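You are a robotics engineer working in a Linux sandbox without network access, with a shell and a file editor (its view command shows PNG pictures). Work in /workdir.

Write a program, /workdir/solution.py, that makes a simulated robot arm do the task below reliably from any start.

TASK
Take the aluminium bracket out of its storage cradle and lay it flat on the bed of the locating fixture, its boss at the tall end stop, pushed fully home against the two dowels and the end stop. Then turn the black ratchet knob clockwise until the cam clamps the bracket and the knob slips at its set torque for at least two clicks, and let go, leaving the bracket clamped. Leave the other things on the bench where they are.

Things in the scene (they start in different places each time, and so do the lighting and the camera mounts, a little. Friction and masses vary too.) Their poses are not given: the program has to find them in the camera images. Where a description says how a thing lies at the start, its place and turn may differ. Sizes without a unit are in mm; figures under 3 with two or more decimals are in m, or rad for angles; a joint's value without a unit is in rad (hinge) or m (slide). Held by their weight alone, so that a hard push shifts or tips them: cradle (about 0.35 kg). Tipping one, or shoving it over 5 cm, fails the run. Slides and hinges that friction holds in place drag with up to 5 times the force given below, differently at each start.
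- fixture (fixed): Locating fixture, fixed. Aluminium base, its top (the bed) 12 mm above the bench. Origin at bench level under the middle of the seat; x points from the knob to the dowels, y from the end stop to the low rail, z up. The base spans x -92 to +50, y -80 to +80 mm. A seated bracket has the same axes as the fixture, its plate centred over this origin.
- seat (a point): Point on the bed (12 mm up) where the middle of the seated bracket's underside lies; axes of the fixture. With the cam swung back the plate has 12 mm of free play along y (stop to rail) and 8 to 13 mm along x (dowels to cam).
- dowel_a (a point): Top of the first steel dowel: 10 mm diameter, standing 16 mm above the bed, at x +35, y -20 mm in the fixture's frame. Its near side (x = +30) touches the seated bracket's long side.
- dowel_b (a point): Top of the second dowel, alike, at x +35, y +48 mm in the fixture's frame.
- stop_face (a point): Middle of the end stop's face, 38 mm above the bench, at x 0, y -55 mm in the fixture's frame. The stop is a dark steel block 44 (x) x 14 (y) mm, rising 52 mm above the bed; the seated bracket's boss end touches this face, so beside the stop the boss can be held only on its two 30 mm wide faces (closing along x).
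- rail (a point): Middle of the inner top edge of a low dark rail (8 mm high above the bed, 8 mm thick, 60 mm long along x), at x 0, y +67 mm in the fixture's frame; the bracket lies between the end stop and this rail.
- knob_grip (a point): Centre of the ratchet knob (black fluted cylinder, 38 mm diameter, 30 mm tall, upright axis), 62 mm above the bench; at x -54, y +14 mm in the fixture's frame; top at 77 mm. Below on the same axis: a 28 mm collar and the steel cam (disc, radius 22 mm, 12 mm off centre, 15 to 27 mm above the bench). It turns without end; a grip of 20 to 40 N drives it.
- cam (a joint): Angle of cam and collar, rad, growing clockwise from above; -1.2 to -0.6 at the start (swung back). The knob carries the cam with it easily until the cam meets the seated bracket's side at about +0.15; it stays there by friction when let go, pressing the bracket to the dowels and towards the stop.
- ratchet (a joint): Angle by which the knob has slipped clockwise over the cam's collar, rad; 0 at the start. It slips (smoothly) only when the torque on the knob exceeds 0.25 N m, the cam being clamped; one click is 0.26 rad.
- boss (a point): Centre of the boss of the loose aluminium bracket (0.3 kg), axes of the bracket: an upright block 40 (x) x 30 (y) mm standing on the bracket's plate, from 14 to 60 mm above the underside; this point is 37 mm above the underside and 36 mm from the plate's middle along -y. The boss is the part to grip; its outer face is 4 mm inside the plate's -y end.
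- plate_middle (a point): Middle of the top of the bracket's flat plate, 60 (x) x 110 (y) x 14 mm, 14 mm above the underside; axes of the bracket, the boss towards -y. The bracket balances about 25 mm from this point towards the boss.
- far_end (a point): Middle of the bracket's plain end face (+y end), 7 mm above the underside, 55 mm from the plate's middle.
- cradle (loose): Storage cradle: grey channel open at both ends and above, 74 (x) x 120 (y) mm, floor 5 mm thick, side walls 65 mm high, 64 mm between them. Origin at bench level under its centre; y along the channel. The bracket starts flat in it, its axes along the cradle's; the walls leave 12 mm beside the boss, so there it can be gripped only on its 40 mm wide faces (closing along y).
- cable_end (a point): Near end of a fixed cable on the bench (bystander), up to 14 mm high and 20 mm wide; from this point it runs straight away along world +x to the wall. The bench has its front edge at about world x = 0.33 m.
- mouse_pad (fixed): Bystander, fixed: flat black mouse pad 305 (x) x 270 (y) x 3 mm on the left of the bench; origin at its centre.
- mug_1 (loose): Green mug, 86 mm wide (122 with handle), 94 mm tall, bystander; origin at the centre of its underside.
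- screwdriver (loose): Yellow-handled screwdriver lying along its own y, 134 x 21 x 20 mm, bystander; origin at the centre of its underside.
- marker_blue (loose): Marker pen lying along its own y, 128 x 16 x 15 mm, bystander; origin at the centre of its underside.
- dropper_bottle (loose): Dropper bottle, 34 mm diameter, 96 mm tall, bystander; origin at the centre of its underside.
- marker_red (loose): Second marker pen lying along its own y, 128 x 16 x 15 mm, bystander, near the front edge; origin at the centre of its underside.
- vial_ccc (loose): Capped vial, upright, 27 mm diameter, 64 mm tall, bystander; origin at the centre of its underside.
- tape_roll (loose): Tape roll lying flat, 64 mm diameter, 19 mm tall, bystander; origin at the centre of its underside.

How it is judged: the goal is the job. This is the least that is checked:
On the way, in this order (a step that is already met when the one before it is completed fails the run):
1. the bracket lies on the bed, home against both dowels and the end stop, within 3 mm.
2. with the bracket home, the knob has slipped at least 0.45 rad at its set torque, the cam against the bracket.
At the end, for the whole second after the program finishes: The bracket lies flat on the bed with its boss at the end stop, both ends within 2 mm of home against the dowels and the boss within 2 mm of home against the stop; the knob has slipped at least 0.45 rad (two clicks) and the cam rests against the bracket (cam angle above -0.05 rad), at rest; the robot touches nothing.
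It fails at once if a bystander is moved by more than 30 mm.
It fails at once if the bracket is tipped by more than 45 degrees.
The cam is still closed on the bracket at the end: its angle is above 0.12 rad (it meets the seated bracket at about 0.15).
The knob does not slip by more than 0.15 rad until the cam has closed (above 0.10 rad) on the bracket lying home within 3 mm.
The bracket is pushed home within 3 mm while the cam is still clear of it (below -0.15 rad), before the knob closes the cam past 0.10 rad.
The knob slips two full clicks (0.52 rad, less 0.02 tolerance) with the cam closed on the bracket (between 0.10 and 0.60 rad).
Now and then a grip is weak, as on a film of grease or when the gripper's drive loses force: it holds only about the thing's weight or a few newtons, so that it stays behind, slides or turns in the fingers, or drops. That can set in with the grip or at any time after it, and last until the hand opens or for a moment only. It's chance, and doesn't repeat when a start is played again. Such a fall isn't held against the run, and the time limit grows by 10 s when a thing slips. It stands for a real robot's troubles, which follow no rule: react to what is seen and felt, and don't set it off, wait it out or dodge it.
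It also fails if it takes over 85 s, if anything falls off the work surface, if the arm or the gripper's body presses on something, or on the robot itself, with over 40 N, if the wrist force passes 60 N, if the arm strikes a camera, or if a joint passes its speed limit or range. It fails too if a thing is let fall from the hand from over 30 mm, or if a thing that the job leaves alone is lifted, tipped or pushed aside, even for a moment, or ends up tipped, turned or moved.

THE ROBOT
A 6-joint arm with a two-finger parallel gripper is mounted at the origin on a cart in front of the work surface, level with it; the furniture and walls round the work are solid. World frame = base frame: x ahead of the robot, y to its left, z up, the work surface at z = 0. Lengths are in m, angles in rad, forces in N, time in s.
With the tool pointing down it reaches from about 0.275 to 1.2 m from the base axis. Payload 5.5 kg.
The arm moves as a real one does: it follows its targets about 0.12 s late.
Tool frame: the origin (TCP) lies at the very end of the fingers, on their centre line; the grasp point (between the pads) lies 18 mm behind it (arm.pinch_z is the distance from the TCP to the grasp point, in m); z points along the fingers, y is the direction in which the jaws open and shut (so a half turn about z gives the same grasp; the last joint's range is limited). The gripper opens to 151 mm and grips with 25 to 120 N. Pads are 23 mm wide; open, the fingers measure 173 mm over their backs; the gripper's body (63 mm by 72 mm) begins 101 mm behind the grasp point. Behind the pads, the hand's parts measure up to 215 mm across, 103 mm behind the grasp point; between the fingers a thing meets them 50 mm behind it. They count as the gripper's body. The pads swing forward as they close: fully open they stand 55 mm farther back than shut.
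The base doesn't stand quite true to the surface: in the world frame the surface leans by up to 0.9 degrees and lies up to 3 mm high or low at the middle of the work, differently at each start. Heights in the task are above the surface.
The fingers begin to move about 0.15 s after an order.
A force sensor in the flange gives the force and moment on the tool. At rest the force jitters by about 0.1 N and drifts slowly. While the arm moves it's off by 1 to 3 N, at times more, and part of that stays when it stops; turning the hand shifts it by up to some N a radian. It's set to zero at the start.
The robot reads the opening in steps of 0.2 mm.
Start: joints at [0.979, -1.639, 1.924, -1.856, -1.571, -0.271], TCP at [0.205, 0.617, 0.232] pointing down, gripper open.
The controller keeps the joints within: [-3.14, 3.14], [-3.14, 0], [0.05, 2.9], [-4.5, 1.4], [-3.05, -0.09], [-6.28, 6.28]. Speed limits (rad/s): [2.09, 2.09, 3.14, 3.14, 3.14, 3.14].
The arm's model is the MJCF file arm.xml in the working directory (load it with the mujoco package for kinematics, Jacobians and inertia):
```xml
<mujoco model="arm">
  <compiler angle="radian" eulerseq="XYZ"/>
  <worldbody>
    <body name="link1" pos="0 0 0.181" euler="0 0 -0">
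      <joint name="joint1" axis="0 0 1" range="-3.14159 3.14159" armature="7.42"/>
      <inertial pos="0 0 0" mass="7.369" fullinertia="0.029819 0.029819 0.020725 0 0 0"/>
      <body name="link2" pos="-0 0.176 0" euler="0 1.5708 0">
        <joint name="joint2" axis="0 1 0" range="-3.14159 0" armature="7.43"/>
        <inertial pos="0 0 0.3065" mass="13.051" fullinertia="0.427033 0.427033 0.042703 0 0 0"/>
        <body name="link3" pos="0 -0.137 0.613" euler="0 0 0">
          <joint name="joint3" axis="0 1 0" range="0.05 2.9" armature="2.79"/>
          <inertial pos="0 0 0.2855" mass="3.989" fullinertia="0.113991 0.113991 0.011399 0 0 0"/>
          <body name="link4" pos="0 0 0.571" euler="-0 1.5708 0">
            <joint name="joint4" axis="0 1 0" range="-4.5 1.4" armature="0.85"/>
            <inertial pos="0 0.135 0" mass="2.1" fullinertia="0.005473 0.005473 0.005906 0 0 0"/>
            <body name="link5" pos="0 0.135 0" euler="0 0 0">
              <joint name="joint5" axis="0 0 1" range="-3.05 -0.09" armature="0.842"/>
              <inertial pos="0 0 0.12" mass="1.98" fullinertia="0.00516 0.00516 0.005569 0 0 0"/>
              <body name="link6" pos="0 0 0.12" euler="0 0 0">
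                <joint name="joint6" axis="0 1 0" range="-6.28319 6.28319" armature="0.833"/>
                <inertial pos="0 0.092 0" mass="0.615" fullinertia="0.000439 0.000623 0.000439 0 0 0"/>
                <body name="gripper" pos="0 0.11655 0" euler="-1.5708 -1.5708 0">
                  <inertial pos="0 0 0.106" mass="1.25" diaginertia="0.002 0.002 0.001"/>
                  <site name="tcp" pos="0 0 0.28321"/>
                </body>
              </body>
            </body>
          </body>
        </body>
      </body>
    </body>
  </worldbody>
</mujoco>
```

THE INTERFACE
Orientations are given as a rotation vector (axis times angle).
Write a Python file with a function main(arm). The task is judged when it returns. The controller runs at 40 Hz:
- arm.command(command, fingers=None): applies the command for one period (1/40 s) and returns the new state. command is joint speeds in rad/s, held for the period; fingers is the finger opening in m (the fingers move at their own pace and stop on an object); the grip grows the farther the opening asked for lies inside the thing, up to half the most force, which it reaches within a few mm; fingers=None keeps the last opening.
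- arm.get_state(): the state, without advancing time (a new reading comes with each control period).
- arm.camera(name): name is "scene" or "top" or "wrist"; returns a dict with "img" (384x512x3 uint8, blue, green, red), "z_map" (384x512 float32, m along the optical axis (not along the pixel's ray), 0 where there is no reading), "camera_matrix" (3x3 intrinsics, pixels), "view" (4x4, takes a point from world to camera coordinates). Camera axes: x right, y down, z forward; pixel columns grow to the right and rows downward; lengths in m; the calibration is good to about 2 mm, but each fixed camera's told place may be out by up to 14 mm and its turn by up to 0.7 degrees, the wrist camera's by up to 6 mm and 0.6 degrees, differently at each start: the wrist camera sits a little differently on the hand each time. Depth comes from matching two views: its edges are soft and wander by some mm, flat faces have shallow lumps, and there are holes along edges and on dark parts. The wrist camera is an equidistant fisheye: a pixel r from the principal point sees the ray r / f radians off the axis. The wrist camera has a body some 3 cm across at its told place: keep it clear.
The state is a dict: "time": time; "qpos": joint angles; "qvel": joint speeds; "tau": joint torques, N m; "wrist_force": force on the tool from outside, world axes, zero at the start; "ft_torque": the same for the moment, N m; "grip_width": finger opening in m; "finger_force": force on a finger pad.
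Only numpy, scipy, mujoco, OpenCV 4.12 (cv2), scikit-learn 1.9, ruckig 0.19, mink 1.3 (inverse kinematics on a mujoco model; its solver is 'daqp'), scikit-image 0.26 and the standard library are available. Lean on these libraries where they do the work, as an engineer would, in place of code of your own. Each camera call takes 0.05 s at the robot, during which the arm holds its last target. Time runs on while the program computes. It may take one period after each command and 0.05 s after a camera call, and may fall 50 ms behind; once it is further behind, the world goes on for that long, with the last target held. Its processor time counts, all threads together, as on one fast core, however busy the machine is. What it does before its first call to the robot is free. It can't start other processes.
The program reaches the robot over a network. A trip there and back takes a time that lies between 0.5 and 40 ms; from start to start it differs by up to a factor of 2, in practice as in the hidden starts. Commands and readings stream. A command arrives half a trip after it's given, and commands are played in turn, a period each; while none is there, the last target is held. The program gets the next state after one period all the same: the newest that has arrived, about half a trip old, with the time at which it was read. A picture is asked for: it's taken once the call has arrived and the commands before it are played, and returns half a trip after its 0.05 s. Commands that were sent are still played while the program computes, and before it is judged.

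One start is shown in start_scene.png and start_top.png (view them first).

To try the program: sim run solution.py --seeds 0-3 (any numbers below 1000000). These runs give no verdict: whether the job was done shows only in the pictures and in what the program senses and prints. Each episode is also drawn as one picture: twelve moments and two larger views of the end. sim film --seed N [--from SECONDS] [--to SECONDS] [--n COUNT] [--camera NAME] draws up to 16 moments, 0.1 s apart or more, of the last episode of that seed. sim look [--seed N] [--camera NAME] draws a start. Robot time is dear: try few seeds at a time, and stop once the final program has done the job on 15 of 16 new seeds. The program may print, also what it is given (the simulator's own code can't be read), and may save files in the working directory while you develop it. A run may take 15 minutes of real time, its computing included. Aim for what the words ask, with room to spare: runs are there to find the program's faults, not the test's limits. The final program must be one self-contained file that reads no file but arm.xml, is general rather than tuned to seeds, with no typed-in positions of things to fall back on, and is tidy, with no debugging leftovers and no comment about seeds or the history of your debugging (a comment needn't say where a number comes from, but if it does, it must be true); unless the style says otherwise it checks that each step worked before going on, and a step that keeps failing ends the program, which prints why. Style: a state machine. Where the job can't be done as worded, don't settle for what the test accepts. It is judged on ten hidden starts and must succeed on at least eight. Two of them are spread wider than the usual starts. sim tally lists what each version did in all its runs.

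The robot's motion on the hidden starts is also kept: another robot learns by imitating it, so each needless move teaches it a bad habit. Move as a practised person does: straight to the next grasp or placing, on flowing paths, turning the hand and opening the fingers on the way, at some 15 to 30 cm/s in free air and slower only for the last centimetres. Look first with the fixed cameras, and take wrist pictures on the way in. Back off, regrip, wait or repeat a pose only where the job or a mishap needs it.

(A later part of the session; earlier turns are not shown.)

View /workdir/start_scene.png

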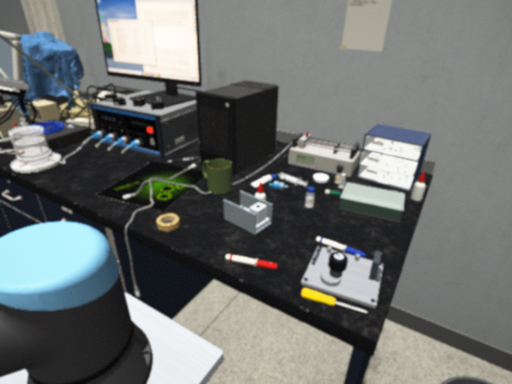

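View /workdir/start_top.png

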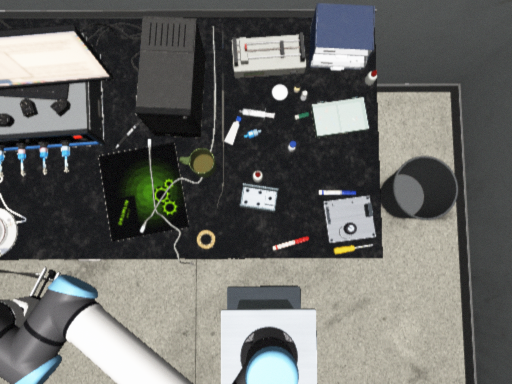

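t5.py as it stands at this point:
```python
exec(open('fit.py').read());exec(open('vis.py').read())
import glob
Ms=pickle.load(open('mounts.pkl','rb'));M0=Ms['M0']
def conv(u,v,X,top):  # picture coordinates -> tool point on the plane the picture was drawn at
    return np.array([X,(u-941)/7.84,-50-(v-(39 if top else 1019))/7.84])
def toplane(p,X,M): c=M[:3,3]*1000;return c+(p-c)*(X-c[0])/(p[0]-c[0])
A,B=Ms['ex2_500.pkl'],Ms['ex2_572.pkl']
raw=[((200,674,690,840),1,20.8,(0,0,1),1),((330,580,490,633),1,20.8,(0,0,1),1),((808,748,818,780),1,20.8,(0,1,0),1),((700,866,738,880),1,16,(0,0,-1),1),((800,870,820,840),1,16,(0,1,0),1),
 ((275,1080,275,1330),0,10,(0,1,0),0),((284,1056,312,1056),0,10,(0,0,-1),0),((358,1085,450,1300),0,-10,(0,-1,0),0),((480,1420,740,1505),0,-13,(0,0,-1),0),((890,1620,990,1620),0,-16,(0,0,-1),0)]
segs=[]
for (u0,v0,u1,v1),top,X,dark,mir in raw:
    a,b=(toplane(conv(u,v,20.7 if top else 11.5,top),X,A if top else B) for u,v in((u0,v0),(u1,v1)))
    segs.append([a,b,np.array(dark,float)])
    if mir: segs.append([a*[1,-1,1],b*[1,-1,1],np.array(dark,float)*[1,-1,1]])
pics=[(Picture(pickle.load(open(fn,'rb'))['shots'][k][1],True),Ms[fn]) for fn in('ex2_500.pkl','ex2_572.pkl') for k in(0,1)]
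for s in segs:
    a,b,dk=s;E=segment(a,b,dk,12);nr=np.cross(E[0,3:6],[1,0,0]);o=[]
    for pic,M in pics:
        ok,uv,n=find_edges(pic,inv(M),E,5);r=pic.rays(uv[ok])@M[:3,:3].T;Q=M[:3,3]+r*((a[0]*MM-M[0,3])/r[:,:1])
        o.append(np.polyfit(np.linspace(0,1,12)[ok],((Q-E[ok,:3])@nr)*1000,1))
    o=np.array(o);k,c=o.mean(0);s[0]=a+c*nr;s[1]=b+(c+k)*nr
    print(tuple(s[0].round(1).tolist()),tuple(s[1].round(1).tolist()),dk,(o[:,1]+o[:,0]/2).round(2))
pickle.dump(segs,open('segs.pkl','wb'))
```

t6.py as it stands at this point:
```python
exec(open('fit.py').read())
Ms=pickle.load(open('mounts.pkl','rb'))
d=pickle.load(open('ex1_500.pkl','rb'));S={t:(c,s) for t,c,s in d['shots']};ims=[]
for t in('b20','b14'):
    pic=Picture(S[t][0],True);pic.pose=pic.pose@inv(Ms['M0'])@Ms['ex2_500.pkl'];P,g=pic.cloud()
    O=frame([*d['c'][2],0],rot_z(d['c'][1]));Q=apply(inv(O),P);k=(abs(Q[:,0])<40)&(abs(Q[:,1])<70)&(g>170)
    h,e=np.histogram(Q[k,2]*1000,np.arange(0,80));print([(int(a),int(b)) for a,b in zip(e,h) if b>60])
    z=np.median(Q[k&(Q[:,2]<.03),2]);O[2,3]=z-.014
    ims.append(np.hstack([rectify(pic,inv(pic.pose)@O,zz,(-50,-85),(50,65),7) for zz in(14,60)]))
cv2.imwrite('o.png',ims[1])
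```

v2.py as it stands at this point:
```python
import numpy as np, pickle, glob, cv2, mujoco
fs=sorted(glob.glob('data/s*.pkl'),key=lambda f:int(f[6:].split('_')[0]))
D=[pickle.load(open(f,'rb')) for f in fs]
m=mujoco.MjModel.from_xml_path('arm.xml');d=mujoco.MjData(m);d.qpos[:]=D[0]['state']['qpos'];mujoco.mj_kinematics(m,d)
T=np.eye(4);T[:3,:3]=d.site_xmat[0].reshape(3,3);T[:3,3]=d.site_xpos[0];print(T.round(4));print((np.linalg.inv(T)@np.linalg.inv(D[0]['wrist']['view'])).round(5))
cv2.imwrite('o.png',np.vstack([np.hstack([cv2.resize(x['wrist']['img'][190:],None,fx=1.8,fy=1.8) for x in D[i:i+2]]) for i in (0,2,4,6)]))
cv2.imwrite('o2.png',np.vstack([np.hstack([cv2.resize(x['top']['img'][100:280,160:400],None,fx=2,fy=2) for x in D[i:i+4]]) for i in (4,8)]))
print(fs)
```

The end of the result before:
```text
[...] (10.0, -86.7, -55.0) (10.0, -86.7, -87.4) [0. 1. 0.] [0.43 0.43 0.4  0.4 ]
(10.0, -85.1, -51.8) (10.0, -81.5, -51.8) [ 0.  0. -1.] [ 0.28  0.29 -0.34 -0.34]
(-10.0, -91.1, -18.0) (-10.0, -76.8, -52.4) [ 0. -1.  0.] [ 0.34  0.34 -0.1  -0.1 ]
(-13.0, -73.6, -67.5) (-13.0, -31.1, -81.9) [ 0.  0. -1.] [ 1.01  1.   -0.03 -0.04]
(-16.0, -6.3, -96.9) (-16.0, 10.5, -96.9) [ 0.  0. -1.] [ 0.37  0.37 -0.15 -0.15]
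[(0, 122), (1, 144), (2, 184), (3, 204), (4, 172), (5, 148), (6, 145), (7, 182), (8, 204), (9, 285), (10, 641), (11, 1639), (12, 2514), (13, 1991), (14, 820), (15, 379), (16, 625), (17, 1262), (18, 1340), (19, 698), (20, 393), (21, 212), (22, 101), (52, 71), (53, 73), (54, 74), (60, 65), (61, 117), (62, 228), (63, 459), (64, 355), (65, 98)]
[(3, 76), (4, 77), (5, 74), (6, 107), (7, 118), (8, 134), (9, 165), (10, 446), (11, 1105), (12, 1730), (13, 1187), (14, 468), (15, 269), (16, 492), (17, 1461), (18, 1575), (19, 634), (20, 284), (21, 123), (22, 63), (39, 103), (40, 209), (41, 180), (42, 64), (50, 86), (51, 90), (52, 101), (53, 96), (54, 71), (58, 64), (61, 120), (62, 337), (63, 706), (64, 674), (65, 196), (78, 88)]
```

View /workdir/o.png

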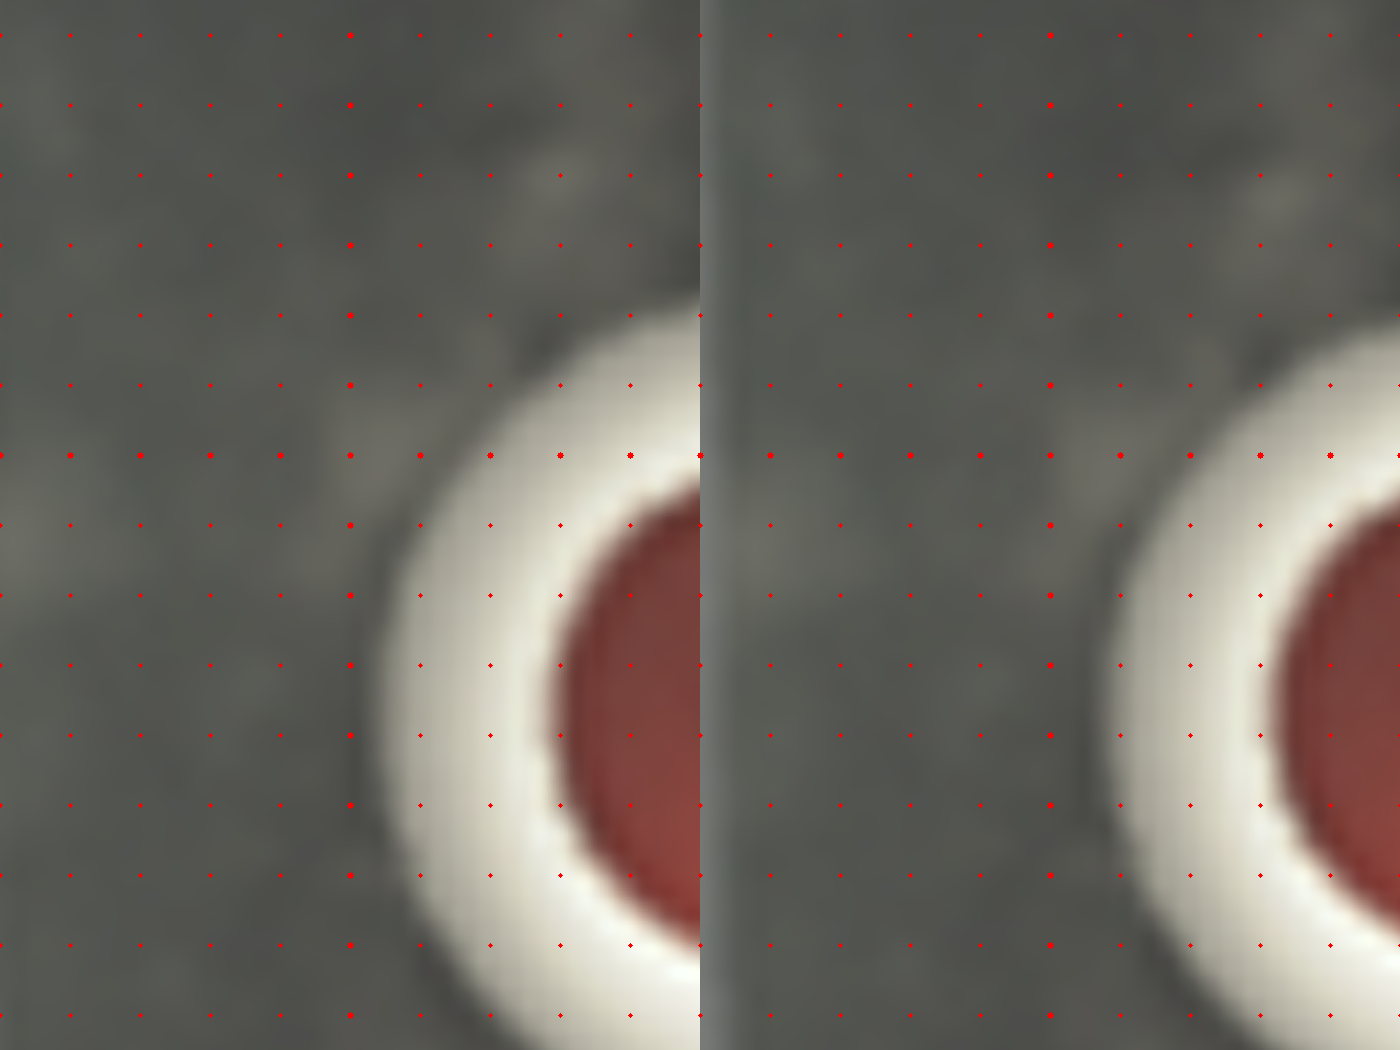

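```bash
cd /workdir; sed -i 's/((358,1085,450,1300),0,-10,(0,-1,0),0),((480,1420,740,1505),0,-13,/((460,1345,460,1395),0,-11,(0,-1,0),0),((480,1420,740,1505),0,13,/; s/1620),0,-16,/1620),0,16.5,/' t5.py; python t5.py; sed -i 's/<40)/<.04)/; s/<70)/<.07)/' t6.py; python t6.py
```

View /workdir/o.png

```text
(20.8, -94.0, -130.0) (20.8, -31.9, -151.9) [0. 0. 1.] [-0.72 -0.72 -0.82 -0.82]
(20.8, 94.3, -130.7) (20.8, 31.9, -152.1) [ 0. -0.  1.] [0.26 0.26 0.28 0.28]
(20.8, -77.9, -119.3) (20.8, -57.5, -126.0) [0. 0. 1.] [0.19 0.18 0.14 0.14]
(20.8, 78.1, -120.1) (20.8, 57.7, -126.5) [ 0. -0.  1.] [-0.87 -0.87 -0.79 -0.78]
(20.8, -17.2, -140.6) (20.8, -15.5, -144.6) [0. 1. 0.] [0.07 0.07 0.02 0.03]
(20.8, 17.3, -140.6) (20.8, 15.5, -144.5) [ 0. -1.  0.] [-0.08 -0.07 -0.07 -0.07]
(16.0, -32.4, -151.5) (16.0, -27.2, -153.3) [ 0.  0. -1.] [-0.11 -0.11 -0.18 -0.18]
(16.0, 32.5, -151.7) (16.0, 27.3, -153.5) [ 0. -0. -1.] [-0.13 -0.13 -0.08 -0.08]
(16.0, -18.9, -152.2) (16.0, -16.0, -148.2) [0. 1. 0.] [0.11 0.11 0.14 0.14]
(16.0, 18.8, -152.2) (16.0, 16.0, -148.2) [ 0. -1.  0.] [-0.23 -0.23 -0.17 -0.17]
(10.0, -86.7, -55.0) (10.0, -86.7, -87.4) [0. 1. 0.] [0.43 0.43 0.4  0.4 ]
(10.0, -85.1, -51.8) (10.0, -81.5, -51.8) [ 0.  0. -1.] [ 0.28  0.29 -0.34 -0.34]
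(-11.0, -75.5, -58.0) (-11.0, -75.4, -66.0) [ 0. -1.  0.] [-0.05 -0.05 -0.1  -0.1 ]
(13.0, -57.9, -103.1) (13.0, -25.4, -114.0) [ 0.  0. -1.] [ 0.04  0.04 -0.03 -0.03]
(16.5, -6.5, -131.9) (16.5, 5.5, -131.9) [ 0.  0. -1.] [-0.22 -0.22 -0.11 -0.11]
[(15, 67), (16, 358), (17, 1019), (18, 1085), (19, 376), (62, 149), (63, 418), (64, 342), (65, 96)]
[(16, 279), (17, 1193), (18, 1341), (19, 389), (20, 63), (62, 161), (63, 497), (64, 596), (65, 186)]
```

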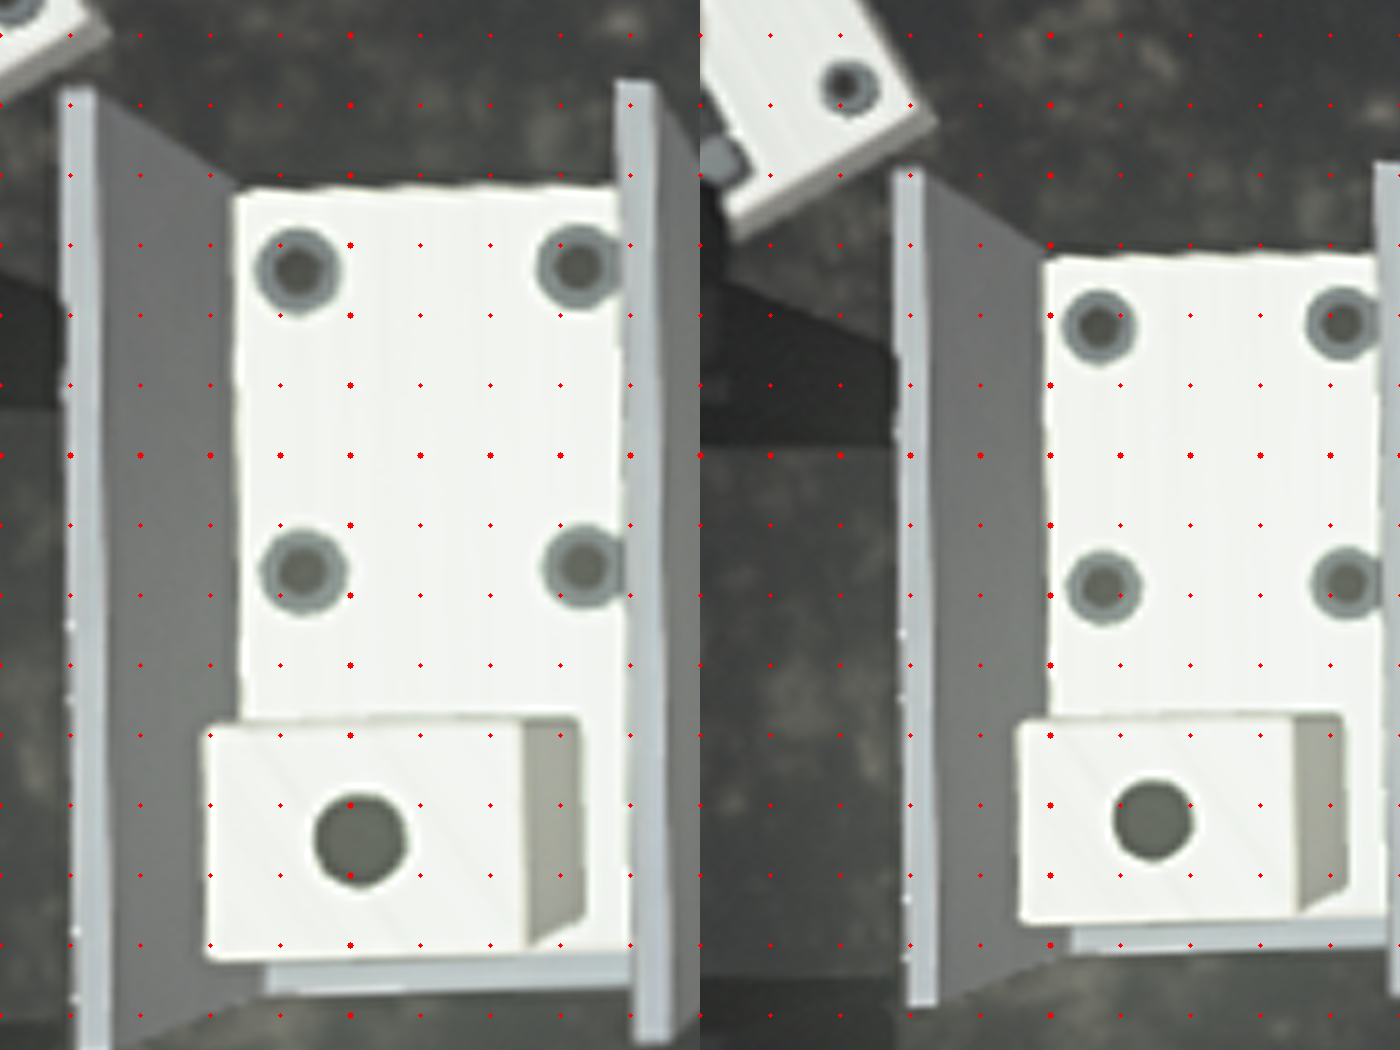

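```bash
cd /workdir; cat > p1.py <<'E'
"""Move the bracket from its cradle to the locating fixture, push it home and clamp it.

The cradle only allows a grip along the bracket's y, and the end stop only a grip along x once the
bracket is home. So the bracket is set down near the rail, where a finger still fits between boss and
stop; it is then gripped along x and pushed home by feel, and the knob is turned until it slips.

Poses are 4x4 matrices in metres. Shapes are written in mm, in the frame of the thing they describe.
"""
from collections import deque, namedtuple

import cv2
import mujoco
import numpy as np
import ruckig
from numpy.linalg import inv, norm
from scipy.spatial.transform import Rotation

MM = 1e-3
DT = 1 / 40


# ---------------------------------------------------------------- geometry

def pose(position=(0, 0, 0), rotvec=(0, 0, 0)):
    T = np.eye(4)
    T[:3, :3] = Rotation.from_rotvec(rotvec).as_matrix()
    T[:3, 3] = position
    return T


def shift(x=0.0, y=0.0, z=0.0, yaw=0.0):
    """A pose given in mm and rad."""
    return pose(np.array([x, y, z]) * MM, (0, 0, yaw))


def apply(T, points):
    return points @ T[:3, :3].T + T[:3, 3]


def wrap(angle):
    return (angle + np.pi) % (2 * np.pi) - np.pi


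def yaw_of(T):
    return np.arctan2(T[1, 0] - T[0, 1], T[0, 0] + T[1, 1])


def tilt_of(T):
    return np.arccos(np.clip(T[2, 2], -1, 1))


def levelled(T):
    """The pose set upright, unless it leans by more than the bench and the measurement explain."""
    return pose(T[:3, 3], (0, 0, yaw_of(T))) if tilt_of(T) < np.radians(2.5) else T


# ---------------------------------------------------------------- what things look like

def line(a, b, dark, count, rim=True):
    """Edge samples: point, tangent, direction of the darker side, and whether a wall adjoins the edge."""
    tangent = np.subtract(b, a) / norm(np.subtract(b, a))
    return np.c_[np.linspace(a, b, count) * MM, np.tile([*tangent, *dark, rim], (count, 1))]


def ring(centre, radius, count=12, dark_inside=True):
    angle = np.arange(count) * 2 * np.pi / count
    out = np.c_[np.cos(angle), np.sin(angle), np.zeros(count)]
    return np.c_[(centre + radius * out) * MM, np.cross(out, (0, 0, 1)),
                 -out if dark_inside else out, np.zeros(count)]


def face(x0, x1, y0, y1, z, count):
    """Samples on an upward face."""
    x, y = np.meshgrid(np.linspace(x0, x1, count), np.linspace(y0, y1, count))
    return np.c_[x.ravel(), y.ravel(), np.full(x.size, z)] * MM


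Model = namedtuple('Model', 'edges faces')

KNOB = (-54, 14)
KNOB_TOP, BED, BOSS_Y, BOSS_TOP = 77, 12, -36, 60
CAP = np.array([*KNOB, 78.5])       # white cap on the knob, with a pointer line

FIXTURE = Model(
    np.vstack([line((50, -75, BED), (50, 75, BED), (1, 0, 0), 16),
               line((-92, -75, BED), (-92, 75, BED), (-1, 0, 0), 16),
               line((-87, 80, BED), (47, 80, BED), (0, 1, 0), 20),
               line((-87, -80, BED), (-30, -80, BED), (0, -1, 0), 8),
               line((30, -80, BED), (47, -80, BED), (0, -1, 0), 4),
               line((-19, -55, BED), (19, -55, BED), (0, -1, 0), 6),
               line((-27, 67, BED), (27, 67, BED), (0, 1, 0), 8),
               ring(CAP, 10.3, 16, dark_inside=False)]
              + [ring((x, y, 14.3), 4.8) for x in (-84, 42) for y in (-72, 72)]),
    np.vstack([face(-24, 24, -48, 60, BED, 6), face(-84, -34, -62, -26, BED, 4),
               face(-84, -38, 54, 64, BED, 3), face(42, 44, -60, 62, BED, 4)]))

BRACKET = Model(
    np.vstack([ring((0, BOSS_Y, BOSS_TOP + 0.3), 5.8, 20)]
              + [ring((x, y, 14.3), 6, 14) for x in (-20, 20) for y in (0, 43)]
              + [line((-26, 55, 14), (26, 55, 14), (0, 1, 0), 8)]),
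    np.vstack([face(-22, 22, -10, 48, 14, 6), face(-14, 14, BOSS_Y - 9, BOSS_Y + 9, BOSS_TOP, 4)]))

# Edges of the fully open gripper in the tool frame, as the wrist camera sees them at the start.
GRIPPER = Model(np.vstack([line(*edge, rim=False) for edge in (
    ((20.8, -94.0, -130.0), (20.8, -31.9, -151.9), (0, 0, 1), 14),
    ((20.8, 94.3, -130.7), (20.8, 31.9, -152.1), (0, 0, 1), 14),
    ((20.8, -77.9, -119.3), (20.8, -57.5, -126.0), (0, 0, 1), 8),
    ((20.8, 78.1, -120.1), (20.8, 57.7, -126.5), (0, 0, 1), 8),
    ((20.8, -17.2, -140.6), (20.8, -15.5, -144.6), (0, 1, 0), 6),
    ((20.8, 17.3, -140.6), (20.8, 15.5, -144.5), (0, -1, 0), 6),
    ((16.0, -32.4, -151.5), (16.0, -27.2, -153.3), (0, 0, -1), 6),
    ((16.0, 32.5, -151.7), (16.0, 27.3, -153.5), (0, 0, -1), 6),
    ((16.0, -18.9, -152.2), (16.0, -16.0, -148.2), (0, 1, 0), 6),
    ((16.0, 18.8, -152.2), (16.0, 16.0, -148.2), (0, -1, 0), 6),
    ((10.0, -86.7, -55.0), (10.0, -86.7, -87.4), (0, 1, 0), 14),
    ((10.0, -85.1, -51.8), (10.0, -81.5, -51.8), (0, 0, -1), 5),
    ((-11.0, -75.5, -58.0), (-11.0, -75.4, -66.0), (0, -1, 0), 6),
    ((13.0, -57.9, -103.1), (13.0, -25.4, -114.0), (0, 0, -1), 12),
    ((16.5, -6.5, -131.9), (16.5, 5.5, -131.9), (0, 0, -1), 8))]), np.zeros((0, 3)))

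# Plans: rectangles (x0, x1, y0, y1, height, brightness, weight of each), later ones on top.
FIXTURE_PLAN = ((-102, 60, -90, 90, 0, 0, 0.5, 0.7), (-92, 50, -80, 80, 12, 1, 1, 1),
                (-22, 22, -69, -55, 55, 0, 1.5, 1), (-30, 30, 67, 75, 18, 0.2, 1, 1),
                (-71, -37, -3, 31, 75, 0.3, 1.5, 0.5))
CRADLE_PLAN = ((-47, 47, -70, 70, 0, 0, 0.7, 0.7), (-37, 37, -60, 60, 50, 0.7, 0.7, 0.3),
               (-30, 30, -55, 55, 22, 1, 1, 1), (-20, 20, -51, -21, 63, 1, 1.5, 1))
BRACKET_PLAN = ((-40, 40, -65, 65, 5, 0.3, 0.3, 0.2), (-30, 30, -55, 55, 24, 1, 1, 1),
                (-20, 20, -51, -21, 68, 1, 2, 2))


# ---------------------------------------------------------------- seeing

def sample(image, uv, mode=cv2.INTER_LINEAR):
    grid = uv.astype(np.float32).reshape(len(uv), -1, 2)
    return cv2.remap(image, grid, None, mode).reshape(uv.shape[:-1])


class Picture:
    """One camera shot. `correction` takes the told camera frame to the true one."""

    def __init__(self, shot, fisheye=True, correction=np.eye(4)):
        self.fisheye = fisheye
        self.focal, self.centre = shot['camera_matrix'][0, 0], shot['camera_matrix'][:2, 2]
        self.pose = inv(shot['view']) @ correction
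        self.grey = cv2.cvtColor(shot['img'], cv2.COLOR_BGR2GRAY).astype(np.float32)
        self.depth = shot['z_map']
        self.nearest = cv2.erode(np.where(self.depth > 0, self.depth, np.float32(9)), np.ones((3, 3)))

    def pixels(self, points):
        xy = points[..., :2] / points[..., 2:]
        if self.fisheye:
            r = np.hypot(xy[..., :1], xy[..., 1:]) + 1e-9
            xy = xy * (np.arctan(r) / r)
        return xy * self.focal + self.centre

    def points(self, uv):
        """Measured points in the camera frame; zero where there is no reading."""
        xy = (uv - self.centre) / self.focal
        if self.fisheye:
            r = np.hypot(xy[..., :1], xy[..., 1:]) + 1e-9
            xy = xy * (np.tan(r) / r)
        depth = sample(self.depth, uv, cv2.INTER_NEAREST)[..., None]
        return np.concatenate([xy * depth, depth], -1)

    def cloud(self, step):
        """World points and their grey values."""
        uv = np.stack(np.meshgrid(np.arange(0, 512, step), np.arange(0, 384, step)), -1)
        points = self.points(uv)
        valid = points[..., 2] > 0
        return apply(self.pose, points[valid]), self.grey[::step, ::step][valid]

    def project(self, T, edges):
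        """Camera points, pixels, image normals (towards dark) and visibility of edge samples."""
        R = T[:3, :3]
        p = apply(T, edges[:, :3])
        uv = self.pixels(p)
        dark = edges[:, 6:9] @ R.T
        along = self.pixels(p + 1e-4 * edges[:, 3:6] @ R.T) - uv
        normal = np.c_[-along[:, 1], along[:, 0]] / norm(along, axis=1, keepdims=True)
        normal *= np.sign(((self.pixels(p + 1e-4 * dark) - uv) * normal).sum(1, keepdims=True))
        wall_in_view = (edges[:, 9] > 0) & ((dark * p).sum(1) < 0)
        hidden = sample(self.nearest, uv, cv2.INTER_NEAREST) < p[:, 2] - 0.015
        return p, uv, normal, ~wall_in_view & ~hidden & (p[:, 2] > 0)


def bench_plane(points):
    """Coefficients of z = a x + b y + c for the bench top."""
    x, y, z = points.T
    points = points[(abs(z) < 0.05) & (x > 0.36) & (x < 0.9) & (abs(y) < 0.45)]
    A = np.c_[points[:, :2], np.ones(len(points))]
    plane = np.array([0, 0, np.median(points[:, 2])])
    for tolerance in (0.015, 0.01, 0.006, 0.005, 0.004):
        on = abs(A @ plane - points[:, 2]) < tolerance
        plane = np.linalg.lstsq(A[on], points[on, 2], rcond=None)[0]
    return plane


def match_plan(cloud, plane, plan, centre, half_size, yaws):
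    """Slide a plan over the bench's height and brightness. Gives (cost, pose) per yaw, best first."""
    cell, height_unit, unseen_cost = 5 * MM, 40 * MM, 0.15
    points, grey = cloud
    height = points[:, 2] - points[:, :2] @ plane[:2] - plane[2]
    radius = int(max(np.hypot(x, y) for r in plan for x in r[:2] for y in r[2:4]) * MM / cell) + 1
    half = (np.array(half_size) / cell).astype(int) + radius
    index = np.round((points[:, :2] - centre) / cell).astype(int) + half
    keep = np.flatnonzero((index >= 0).all(1) & (index <= 2 * half).all(1) & (height < 0.11))
    keep = keep[np.argsort(height[keep])]
    h = np.clip(height[keep], 0, 0.1) / height_unit
    b = np.clip((grey[keep] - 60) / 80, 0, 1) * (height[keep] > -0.03)
    layers = np.zeros((5, *(2 * half + 1)), np.float32)
    layers[:, index[keep, 0], index[keep, 1]] = h * h, b * b, h, b, np.ones(len(h))
    grid = np.stack(np.mgrid[-radius:radius + 1, -radius:radius + 1], -1) * cell / MM
    matches = []
    for yaw in yaws:
        x, y = np.moveaxis(grid @ shift(yaw=yaw)[:2, :2], -1, 0)
        drawn = np.zeros((*x.shape, 4), np.float32)
        for x0, x1, y0, y1, top, *rest in plan:
            drawn[(x >= x0) & (x <= x1) & (y >= y0) & (y <= y1)] = top * MM / height_unit, *rest
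        h, b, wh, wb = cv2.split(cv2.GaussianBlur(drawn, (3, 3), 0.6))
        kernels = wh, wb, -2 * wh * h, -2 * wb * b, wh * (h * h - unseen_cost) + wb * (b * b - unseen_cost)
        cost = sum(cv2.matchTemplate(layer, k, cv2.TM_CCORR) for layer, k in zip(layers, kernels))
        best = np.unravel_index(cost.argmin(), cost.shape)
        xy = centre + (np.array(best) + radius - half) * cell
        matches.append((cost[best] / (wh + wb).sum() + unseen_cost,
                        pose([*xy, xy @ plane[:2] + plane[2]], (0, 0, yaw))))
    return sorted(matches, key=lambda match: match[0])


def span(reach, step):
    return np.arange(-reach, reach + step / 2, step)


def snap(picture, model, T, xs, ys, zs=(0,), yaws=(0,), blur=1.2):
    """Of the given shifts (mm) and turns of a pose in the camera frame, the one best on the image's edges."""
    smooth = cv2.GaussianBlur(picture.grey, (0, 0), blur)
    gx, gy = (cv2.Sobel(smooth, -1, *order, scale=blur / 8) for order in ((1, 0), (0, 1)))
    shifts = np.stack(np.meshgrid(xs, ys, zs), -1).reshape(-1, 3) * MM
    best = -np.inf, T
    for yaw in yaws:
        turned = T @ shift(yaw=yaw)
        p, _, normal, _ = picture.project(turned, model.edges)
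        uv = picture.pixels((p[:, None] + shifts @ turned[:3, :3].T).astype(np.float32))
        contrast = -sample(gx, uv) * normal[:, :1] - sample(gy, uv) * normal[:, 1:]
        score = np.clip(contrast, -10, 25).sum(0)
        if score.max() > best[0]:
            best = score.max(), turned @ pose(shifts[score.argmax()])
    return best[1]


def edge_errors(picture, T, edges, reach):
    """Per edge sample: camera point, d(pixel error)/d(point), pixel error, visible, found."""
    p, uv, normal, visible = picture.project(T, edges)
    steps = span(reach, 0.5)
    across = normal[:, None]
    probe = uv[:, None] + steps[:, None] * across
    contrast = sample(picture.grey, probe - 0.7 * across) - sample(picture.grey, probe + 0.7 * across)
    k = np.clip(contrast.argmax(1), 1, len(steps) - 2)
    before, peak, after = (contrast[np.arange(len(k)), k + i] for i in (-1, 0, 1))
    error = steps[k] + 0.25 * (before - after) / np.minimum(before - 2 * peak + after, -1e-6)
    found = visible & (peak > 12) & (peak >= before) & (peak >= after)
    slope = ((picture.pixels(p[:, None] + 1e-4 * np.eye(3)) - uv[:, None]) * across).sum(2) / 1e-4
    return p, slope, error, visible, found


def fit(picture, model, T, slack, reaches=(3, 2.5, 2, 1.5, 1.5), depth_gate=0.012):
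    """Robust Gauss-Newton fit of a pose in the camera frame to the image's edges and the depth.

    `slack` is how far the pose may be expected to move along and about its own axes.
    Gives the pose, the number of edge samples that lie on it, and their share of the visible ones.
    """
    edge_noise, depth_noise = 0.4, 0.002
    start = T
    for reach in reaches:
        p, slope, error, _, found = edge_errors(picture, T, model.edges, reach)
        found &= reach > 0.5
        rows = [(p[found], slope[found] / edge_noise, error[found] / edge_noise)]
        if len(model.faces):
            p = apply(T, model.faces)
            error = (picture.points(picture.pixels(p)) - p) @ T[:3, 2]
            near = abs(error) < depth_gate
            rows.append((p[near], np.tile(T[:3, 2], (near.sum(), 1)) / depth_noise, error[near] / depth_noise))
        p, slope, error = map(np.concatenate, zip(*rows))
        slope = slope @ T[:3, :3]
        J = np.c_[slope, np.cross(apply(inv(T), p), slope)]
        weight = 1 / (1 + (error / max(reach, 1.5)) ** 2)
        back = inv(T) @ start
        prior = np.diag(np.asarray(slack, float) ** -2)
        pull = prior @ np.r_[back[:3, 3], Rotation.from_matrix(back[:3, :3]).as_rotvec()]
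        step = np.linalg.solve(J.T * weight @ J + prior, J.T @ (weight * error) + pull)
        T = T @ pose(step[:3], step[3:])
    _, _, error, visible, found = edge_errors(picture, T, model.edges, 2)
    hits = (found & (abs(error) < 0.8)).sum()
    return T, hits, hits / max(visible.sum(), 1)


LEVEL_SLACK = (0.01, 0.01, 0.01, 0.008, 0.008, 0.1)


def locate(picture, model, guess, reach=6, turn=0.09, rise=0, slack=LEVEL_SLACK):
    """World pose of a thing that lies within `reach` and `rise` mm and `turn` rad of the guess, or None."""
    T = inv(picture.pose) @ guess
    T = snap(picture, model, T, span(reach, 2), span(reach, 2), span(rise, 3), span(turn, 0.03))
    T, hits, share = fit(picture, model, T, slack)
    return picture.pose @ T if hits >= 24 and share > 0.6 else None


def pointer_angle(picture, fixture):
    """Clockwise angle of the knob's pointer from the fixture's x axis (cam plus ratchet), or None."""
    T = inv(picture.pose) @ fixture
    cap = Model(ring(CAP, 10.3, 24, dark_inside=False), np.zeros((0, 3)))
    T, hits, _ = fit(picture, cap, T, (0.003, 0.003, 0.001, 1e-4, 1e-4, 1e-4))
    angles = np.linspace(-np.pi, np.pi, 180, endpoint=False)
    spokes = np.c_[np.cos(angles), -np.sin(angles), 0 * angles][:, None] * np.linspace(2.5, 8, 8)[:, None]
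    grey = sample(picture.grey, picture.pixels(apply(T, (CAP + spokes) * MM))).mean(1)
    darkness = np.median(grey) - grey
    if hits < 14 or darkness.max() < 15:
        return None
    return np.angle(np.sum(np.maximum(darkness - darkness.max() / 2, 0) * np.exp(1j * angles)))
E
cat > t7.py <<'E'
exec(open('p1.py').read())
import pickle,glob,time
Ms=pickle.load(open('mounts.pkl','rb'));M0=Ms['M0']
def calib(shot):
    pic=Picture(shot);T=snap(pic,GRIPPER,inv(M0),span(9,1.5),span(9,1.5),span(9,1.5),blur=3)
    T,h,s=fit(pic,GRIPPER,T,(.01,.01,.01,.01,.01,.01),reaches=(8,6,4,3,2,2,1.5,1.5));return inv(M0)@inv(T),h,s
def show(T): return f"{(T[:3,3]*1000).round(1)} {np.degrees(Rotation.from_matrix(T[:3,:3]).as_rotvec()).round(2)}"
np.set_printoptions(suppress=True)
for f in sorted(glob.glob('data/s*.pkl'),key=lambda f:int(f[6:].split('_')[0])):
    d=pickle.load(open(f,'rb'));t=time.process_time();C,h,s=calib(d['wrist']);t1=time.process_time()
    cl=Picture(d['top'],False).cloud(1);pl=bench_plane(cl[0]);o=[]
    for plan in(FIXTURE_PLAN,CRADLE_PLAN):
        r=match_plan(cl,pl,plan,np.array([.6,-.05]),(.22,.33),np.arange(36)*np.pi/18);b=r[0]
        alt=[x for x in r if abs(wrap(yaw_of(x[1])-yaw_of(b[1])))>.6][0];o.append(f'{b[0]:.3f}/{alt[0]:.3f} {np.degrees(yaw_of(b[1])):.0f}')
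    print(f[5:8],show(C),h,round(s,2),round(t1-t,3),o,round(time.process_time()-t1,2))
for fn in sorted(glob.glob('ex[12]_*.pkl')):
    d=pickle.load(open(fn,'rb'));C,*_=calib(d['shots'][0][1]);print(fn,show(C),show(inv(M0)@Ms[fn]) if fn in Ms else '')
    for t,c,s in d['shots']:
        if t[0]=='s':continue
        t0=time.process_time();pic=Picture(c,True,C);cl=pic.cloud(2);k,plan,mod,z=('c',CRADLE_PLAN,BRACKET,5) if t[0]=='b' else('f',FIXTURE_PLAN,FIXTURE,0)
        r=match_plan(cl,np.zeros(3),plan,d[k][2],(.045,.045),d[k][1]+span(.18,.09))[0];t1=time.process_time()
        T=locate(pic,mod,r[1]@shift(z=z));t2=time.process_time()
        print('  ',t,round(r[0],3),None if T is None else (show(T),fit(pic,mod,inv(pic.pose)@T,LEVEL_SLACK)[1:],pointer_angle(pic,T) if k=='f' else ''),round(t1-t0,3),round(t2-t1,3))
E
OMP_NUM_THREADS=1 OPENBLAS_NUM_THREADS=1 python t7.py | sed 's/np.float64//g;s/np.int64//g'
```

```text
s0_ [-1.4 -3.7  1.7] [0.2  0.22 0.65] 125 1.0 0.064 ['0.057/0.147 -20', '0.070/0.152 30'] 0.29
s1_ [ 5.  -2.5  0.9] [ 0.32 -0.    0.5 ] 125 1.0 0.047 ['0.058/0.151 20', '0.074/0.168 -20'] 0.23
s2_ [ 0.8 -4.2 -1.2] [ 0.24 -0.35  0.03] 125 1.0 0.032 ['0.058/0.160 -10', '0.078/0.151 -50'] 0.17
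s3_ [ 0.2 -0.8  2.9] [0.17 0.18 0.36] 122 0.98 0.031 ['0.057/0.143 0', '0.106/0.150 -40'] 0.17
s4_ [ 3.2 -0.5  1.5] [ 0.39 -0.2   0.54] 122 0.98 0.03 ['0.039/0.159 -10', '0.067/0.151 20'] 0.2
s5_ [ 1.1  1.9 -3.7] [ 0.14 -0.05  0.61] 113 0.91 0.04 ['0.060/0.141 -20', '0.088/0.158 -20'] 0.29
s6_ [-0.8  4.  -0.9] [ 0.08  0.02 -0.04] 115 0.93 0.03 ['0.045/0.153 -10', '0.104/0.160 -60'] 0.17
s7_ [-1.  -1.3  4.6] [0.36 0.06 0.49] 123 0.99 0.03 ['0.058/0.138 0', '0.075/0.156 10'] 0.17
s8_ [ 4.3 -3.  -3.2] [0.17 0.17 0.49] 125 1.0 0.032 ['0.060/0.165 -10', '0.052/0.149 30'] 0.17
s9_ [ 3.6 -2.1  1.4] [ 0.17 -0.33 -0.03] 124 0.99 0.029 ['0.052/0.157 10', '0.078/0.152 -20'] 0.2
s10 [ 0.7 -4.  -2.4] [ 0.28 -0.61  0.19] 125 1.0 0.043 ['0.056/0.144 -20', '0.060/0.156 -50'] 0.27
s11 [-1.1 -2.   2.4] [-0.35 -0.2   0.3 ] 121 0.97 0.038 ['0.035/0.152 10', '0.073/0.160 10'] 0.27
ex1_500.pkl [ 5.  -2.5  0.9] [ 0.32 -0.01  0.5 ] 
   b20 0.117 ('[ 608.8 -157.4    3.7] [ -0.22   0.35 -13.83]', ((78), (0.9285714285714286)), '') 0.032 0.014
   b14 0.15 ('[ 608.8 -157.3    3.8] [ -0.18   0.63 -13.82]', ((77), (1.0)), '') 0.028 0.012
   b10 0.229 ('[ 608.8 -157.4    3.8] [ -0.27   0.57 -13.79]', ((75), (1.0)), '') 0.03 0.012
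   f16 0.106 ('[508.7  -1.6  -0.5] [-0.03  0.48 15.39]', ((83), (1.0)), None) 0.035 0.015
   f10 0.19 ('[508.7  -1.8  -0.7] [-0.09  0.65 15.49]', ((62), (0.9253731343283582)), None) 0.034 0.014
   f10r 0.165 ('[508.6  -1.9  -0.9] [ 0.02  0.78 15.42]', ((75), (0.9259259259259259)), (-0.7003238597070035)) 0.033 0.014
   f10rr 0.154 ('[508.7  -2.   -1.1] [-0.09  1.01 15.3 ]', ((93), (0.9207920792079208)), (-0.7197133470395213)) 0.033 0.013
   f10l 0.141 ('[508.8  -1.6  -0.9] [-0.2   0.4  15.28]', ((65), (0.8783783783783784)), None) 0.033 0.015
ex1_572.pkl [-1.4 -3.7  1.7] [0.2  0.22 0.65] 
   b20 0.167 ('[613.8   2.5   6.8] [ 0.31 -0.09 32.67]', ((57), (0.9047619047619048)), '') 0.026 0.011
   b14 0.192 ('[614.3   2.4   7.1] [ 0.37 -0.07 32.62]', ((65), (1.0)), '') 0.026 0.01
   b10 0.254 None 0.027 0.011
   f16 0.082 ('[ 569.  -273.7   -0.7] [  0.21   0.11 -16.69]', ((76), (0.9743589743589743)), None) 0.033 0.014
   f10 0.154 ('[ 569.  -273.8   -1. ] [  0.29   0.03 -16.71]', ((73), (0.9240506329113924)), None) 0.033 0.012
   f10r 0.128 ('[ 568.8 -274.7   -1.5] [  0.61   0.3  -16.79]', ((102), (0.9444444444444444)), (-1.1824873390230086)) 0.033 0.015
   f10rr 0.127 ('[ 569.7 -274.9   -1.5] [  0.47   0.34 -16.78]', ((95), (0.9134615384615384)), (-1.1730875232299591)) 0.033 0.013
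   f10l 0.162 ('[ 569.9 -273.9   -1.1] [  0.26  -0.33 -16.82]', ((60), (0.8695652173913043)), None) 0.032 0.013
ex2_500.pkl [ 5.  -2.5  0.9] [ 0.32 -0.01  0.5 ] [ 5.  -2.7  0.8] [0.25 0.01 0.49]
   c0 0.07 ('[508.5  -1.7  -0.9] [ 0.07  0.63 15.36]', ((138), (0.9928057553956835)), (-0.726988034191323)) 0.033 0.012
   c1 0.091 ('[508.5  -1.4  -1. ] [-0.01  0.58 15.35]', ((124), (0.9393939393939394)), (-0.7447449007568667)) 0.033 0.012
   c2 0.088 ('[508.6  -1.7  -0.7] [ 0.28  0.53 15.38]', ((86), (0.9347826086956522)), (-0.734142549515941)) 0.031 0.013
   c3 0.084 ('[508.6  -1.7  -1.3] [ 0.2   0.89 15.26]', ((109), (0.990909090909091)), (-0.7147655054962099)) 0.032 0.013
   c4 0.106 ('[508.5  -2.   -0.7] [ 0.07  0.86 15.28]', ((73), (0.9240506329113924)), (-0.7216777751709732)) 0.032 0.014
   c5 0.085 ('[508.6  -1.7  -0.8] [ 0.    0.92 15.39]', ((110), (0.990990990990991)), (-0.7264825513622972)) 0.033 0.013
   c6 0.094 ('[508.6  -1.9  -1.2] [ 0.09  1.   15.37]', ((129), (0.9699248120300752)), (-0.7266358682409926)) 0.034 0.013
   c7 0.08 ('[508.5  -1.7  -1.4] [-0.04  0.76 15.36]', ((130), (0.935251798561151)), (-0.7421616151500429)) 0.033 0.013
   c8 0.101 ('[508.4  -1.9  -1.4] [ 0.1   0.54 15.36]', ((135), (0.9854014598540146)), (-0.7307105199134954)) 0.033 0.012
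   m12 0.082 ('[508.4  -1.8  -1.4] [ 0.14  0.57 15.37]', ((133), (0.9708029197080292)), (-0.7362571937284869)) 0.033 0.015
   m20 0.086 ('[508.4  -1.8  -1.4] [ 0.26  0.51 15.33]', ((129), (0.9555555555555556)), (-0.7416704365271445)) 0.035 0.015
   m28 0.098 ('[508.4  -1.4  -1. ] [ 0.29  0.58 15.36]', ((85), (0.9340659340659341)), (-0.7224601257703422)) 0.033 0.013
ex2_572.pkl [ 0.2 -0.8  2.9] [0.17 0.18 0.36] [ 0.3 -0.6  3. ] [0.25 0.17 0.38]
   c0 0.054 ('[572.2 -32.3  -2.4] [ 0.17 -0.72  2.85]', ((137), (1.0)), (-0.8499894756210884)) 0.033 0.014
   c1 0.079 ('[572.4 -32.1  -2.9] [ 0.13 -0.74  2.84]', ((111), (0.925)), (-0.8801383443571209)) 0.035 0.015
   c2 0.085 ('[572.3 -32.6  -3.5] [ 0.38 -0.79  2.73]', ((123), (0.9534883720930233)), (-0.8597223755651249)) 0.032 0.012
   c3 0.079 ('[572.2 -32.3  -2.9] [ 0.2  -0.28  2.9 ]', ((104), (0.9629629629629629)), (-0.8544285950371199)) 0.031 0.014
   c4 0.082 ('[572.8 -32.9  -3.3] [ 0.2  -0.69  2.78]', ((136), (0.9645390070921985)), (-0.8485361239007586)) 0.034 0.018
   c5 0.077 ('[573.  -33.   -2.4] [-0.04 -0.61  2.86]', ((97), (0.9326923076923077)), (-0.8594577079083203)) 0.035 0.02
   c6 0.079 ('[573.4 -32.4  -3.2] [ 0.23 -0.65  2.82]', ((126), (0.9618320610687023)), (-0.8462051816969017)) 0.036 0.015
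   c7 0.09 ('[572.9 -31.5  -2.8] [ 0.63 -0.66  2.81]', ((95), (0.9223300970873787)), (-0.8550880972636239)) 0.035 0.015
   c8 0.083 ('[572.3 -32.4  -3.4] [ 0.19 -0.7   2.8 ]', ((134), (0.9781021897810219)), (-0.8601225146288681)) 0.036 0.015
   m12 0.088 ('[572.3 -32.3  -3.5] [ 0.27 -0.68  2.77]', ((131), (0.9632352941176471)), (-0.8586391112385149)) 0.032 0.014
   m20 0.102 ('[572.3 -32.3  -3.5] [ 0.23 -0.77  2.79]', ((131), (0.9562043795620438)), (-0.8538563393865944)) 0.034 0.014
   m28 0.08 ('[572.2 -32.3  -3.5] [ 0.36 -0.71  2.77]', ((131), (0.9562043795620438)), (-0.8729705165734176)) 0.033 0.013
```

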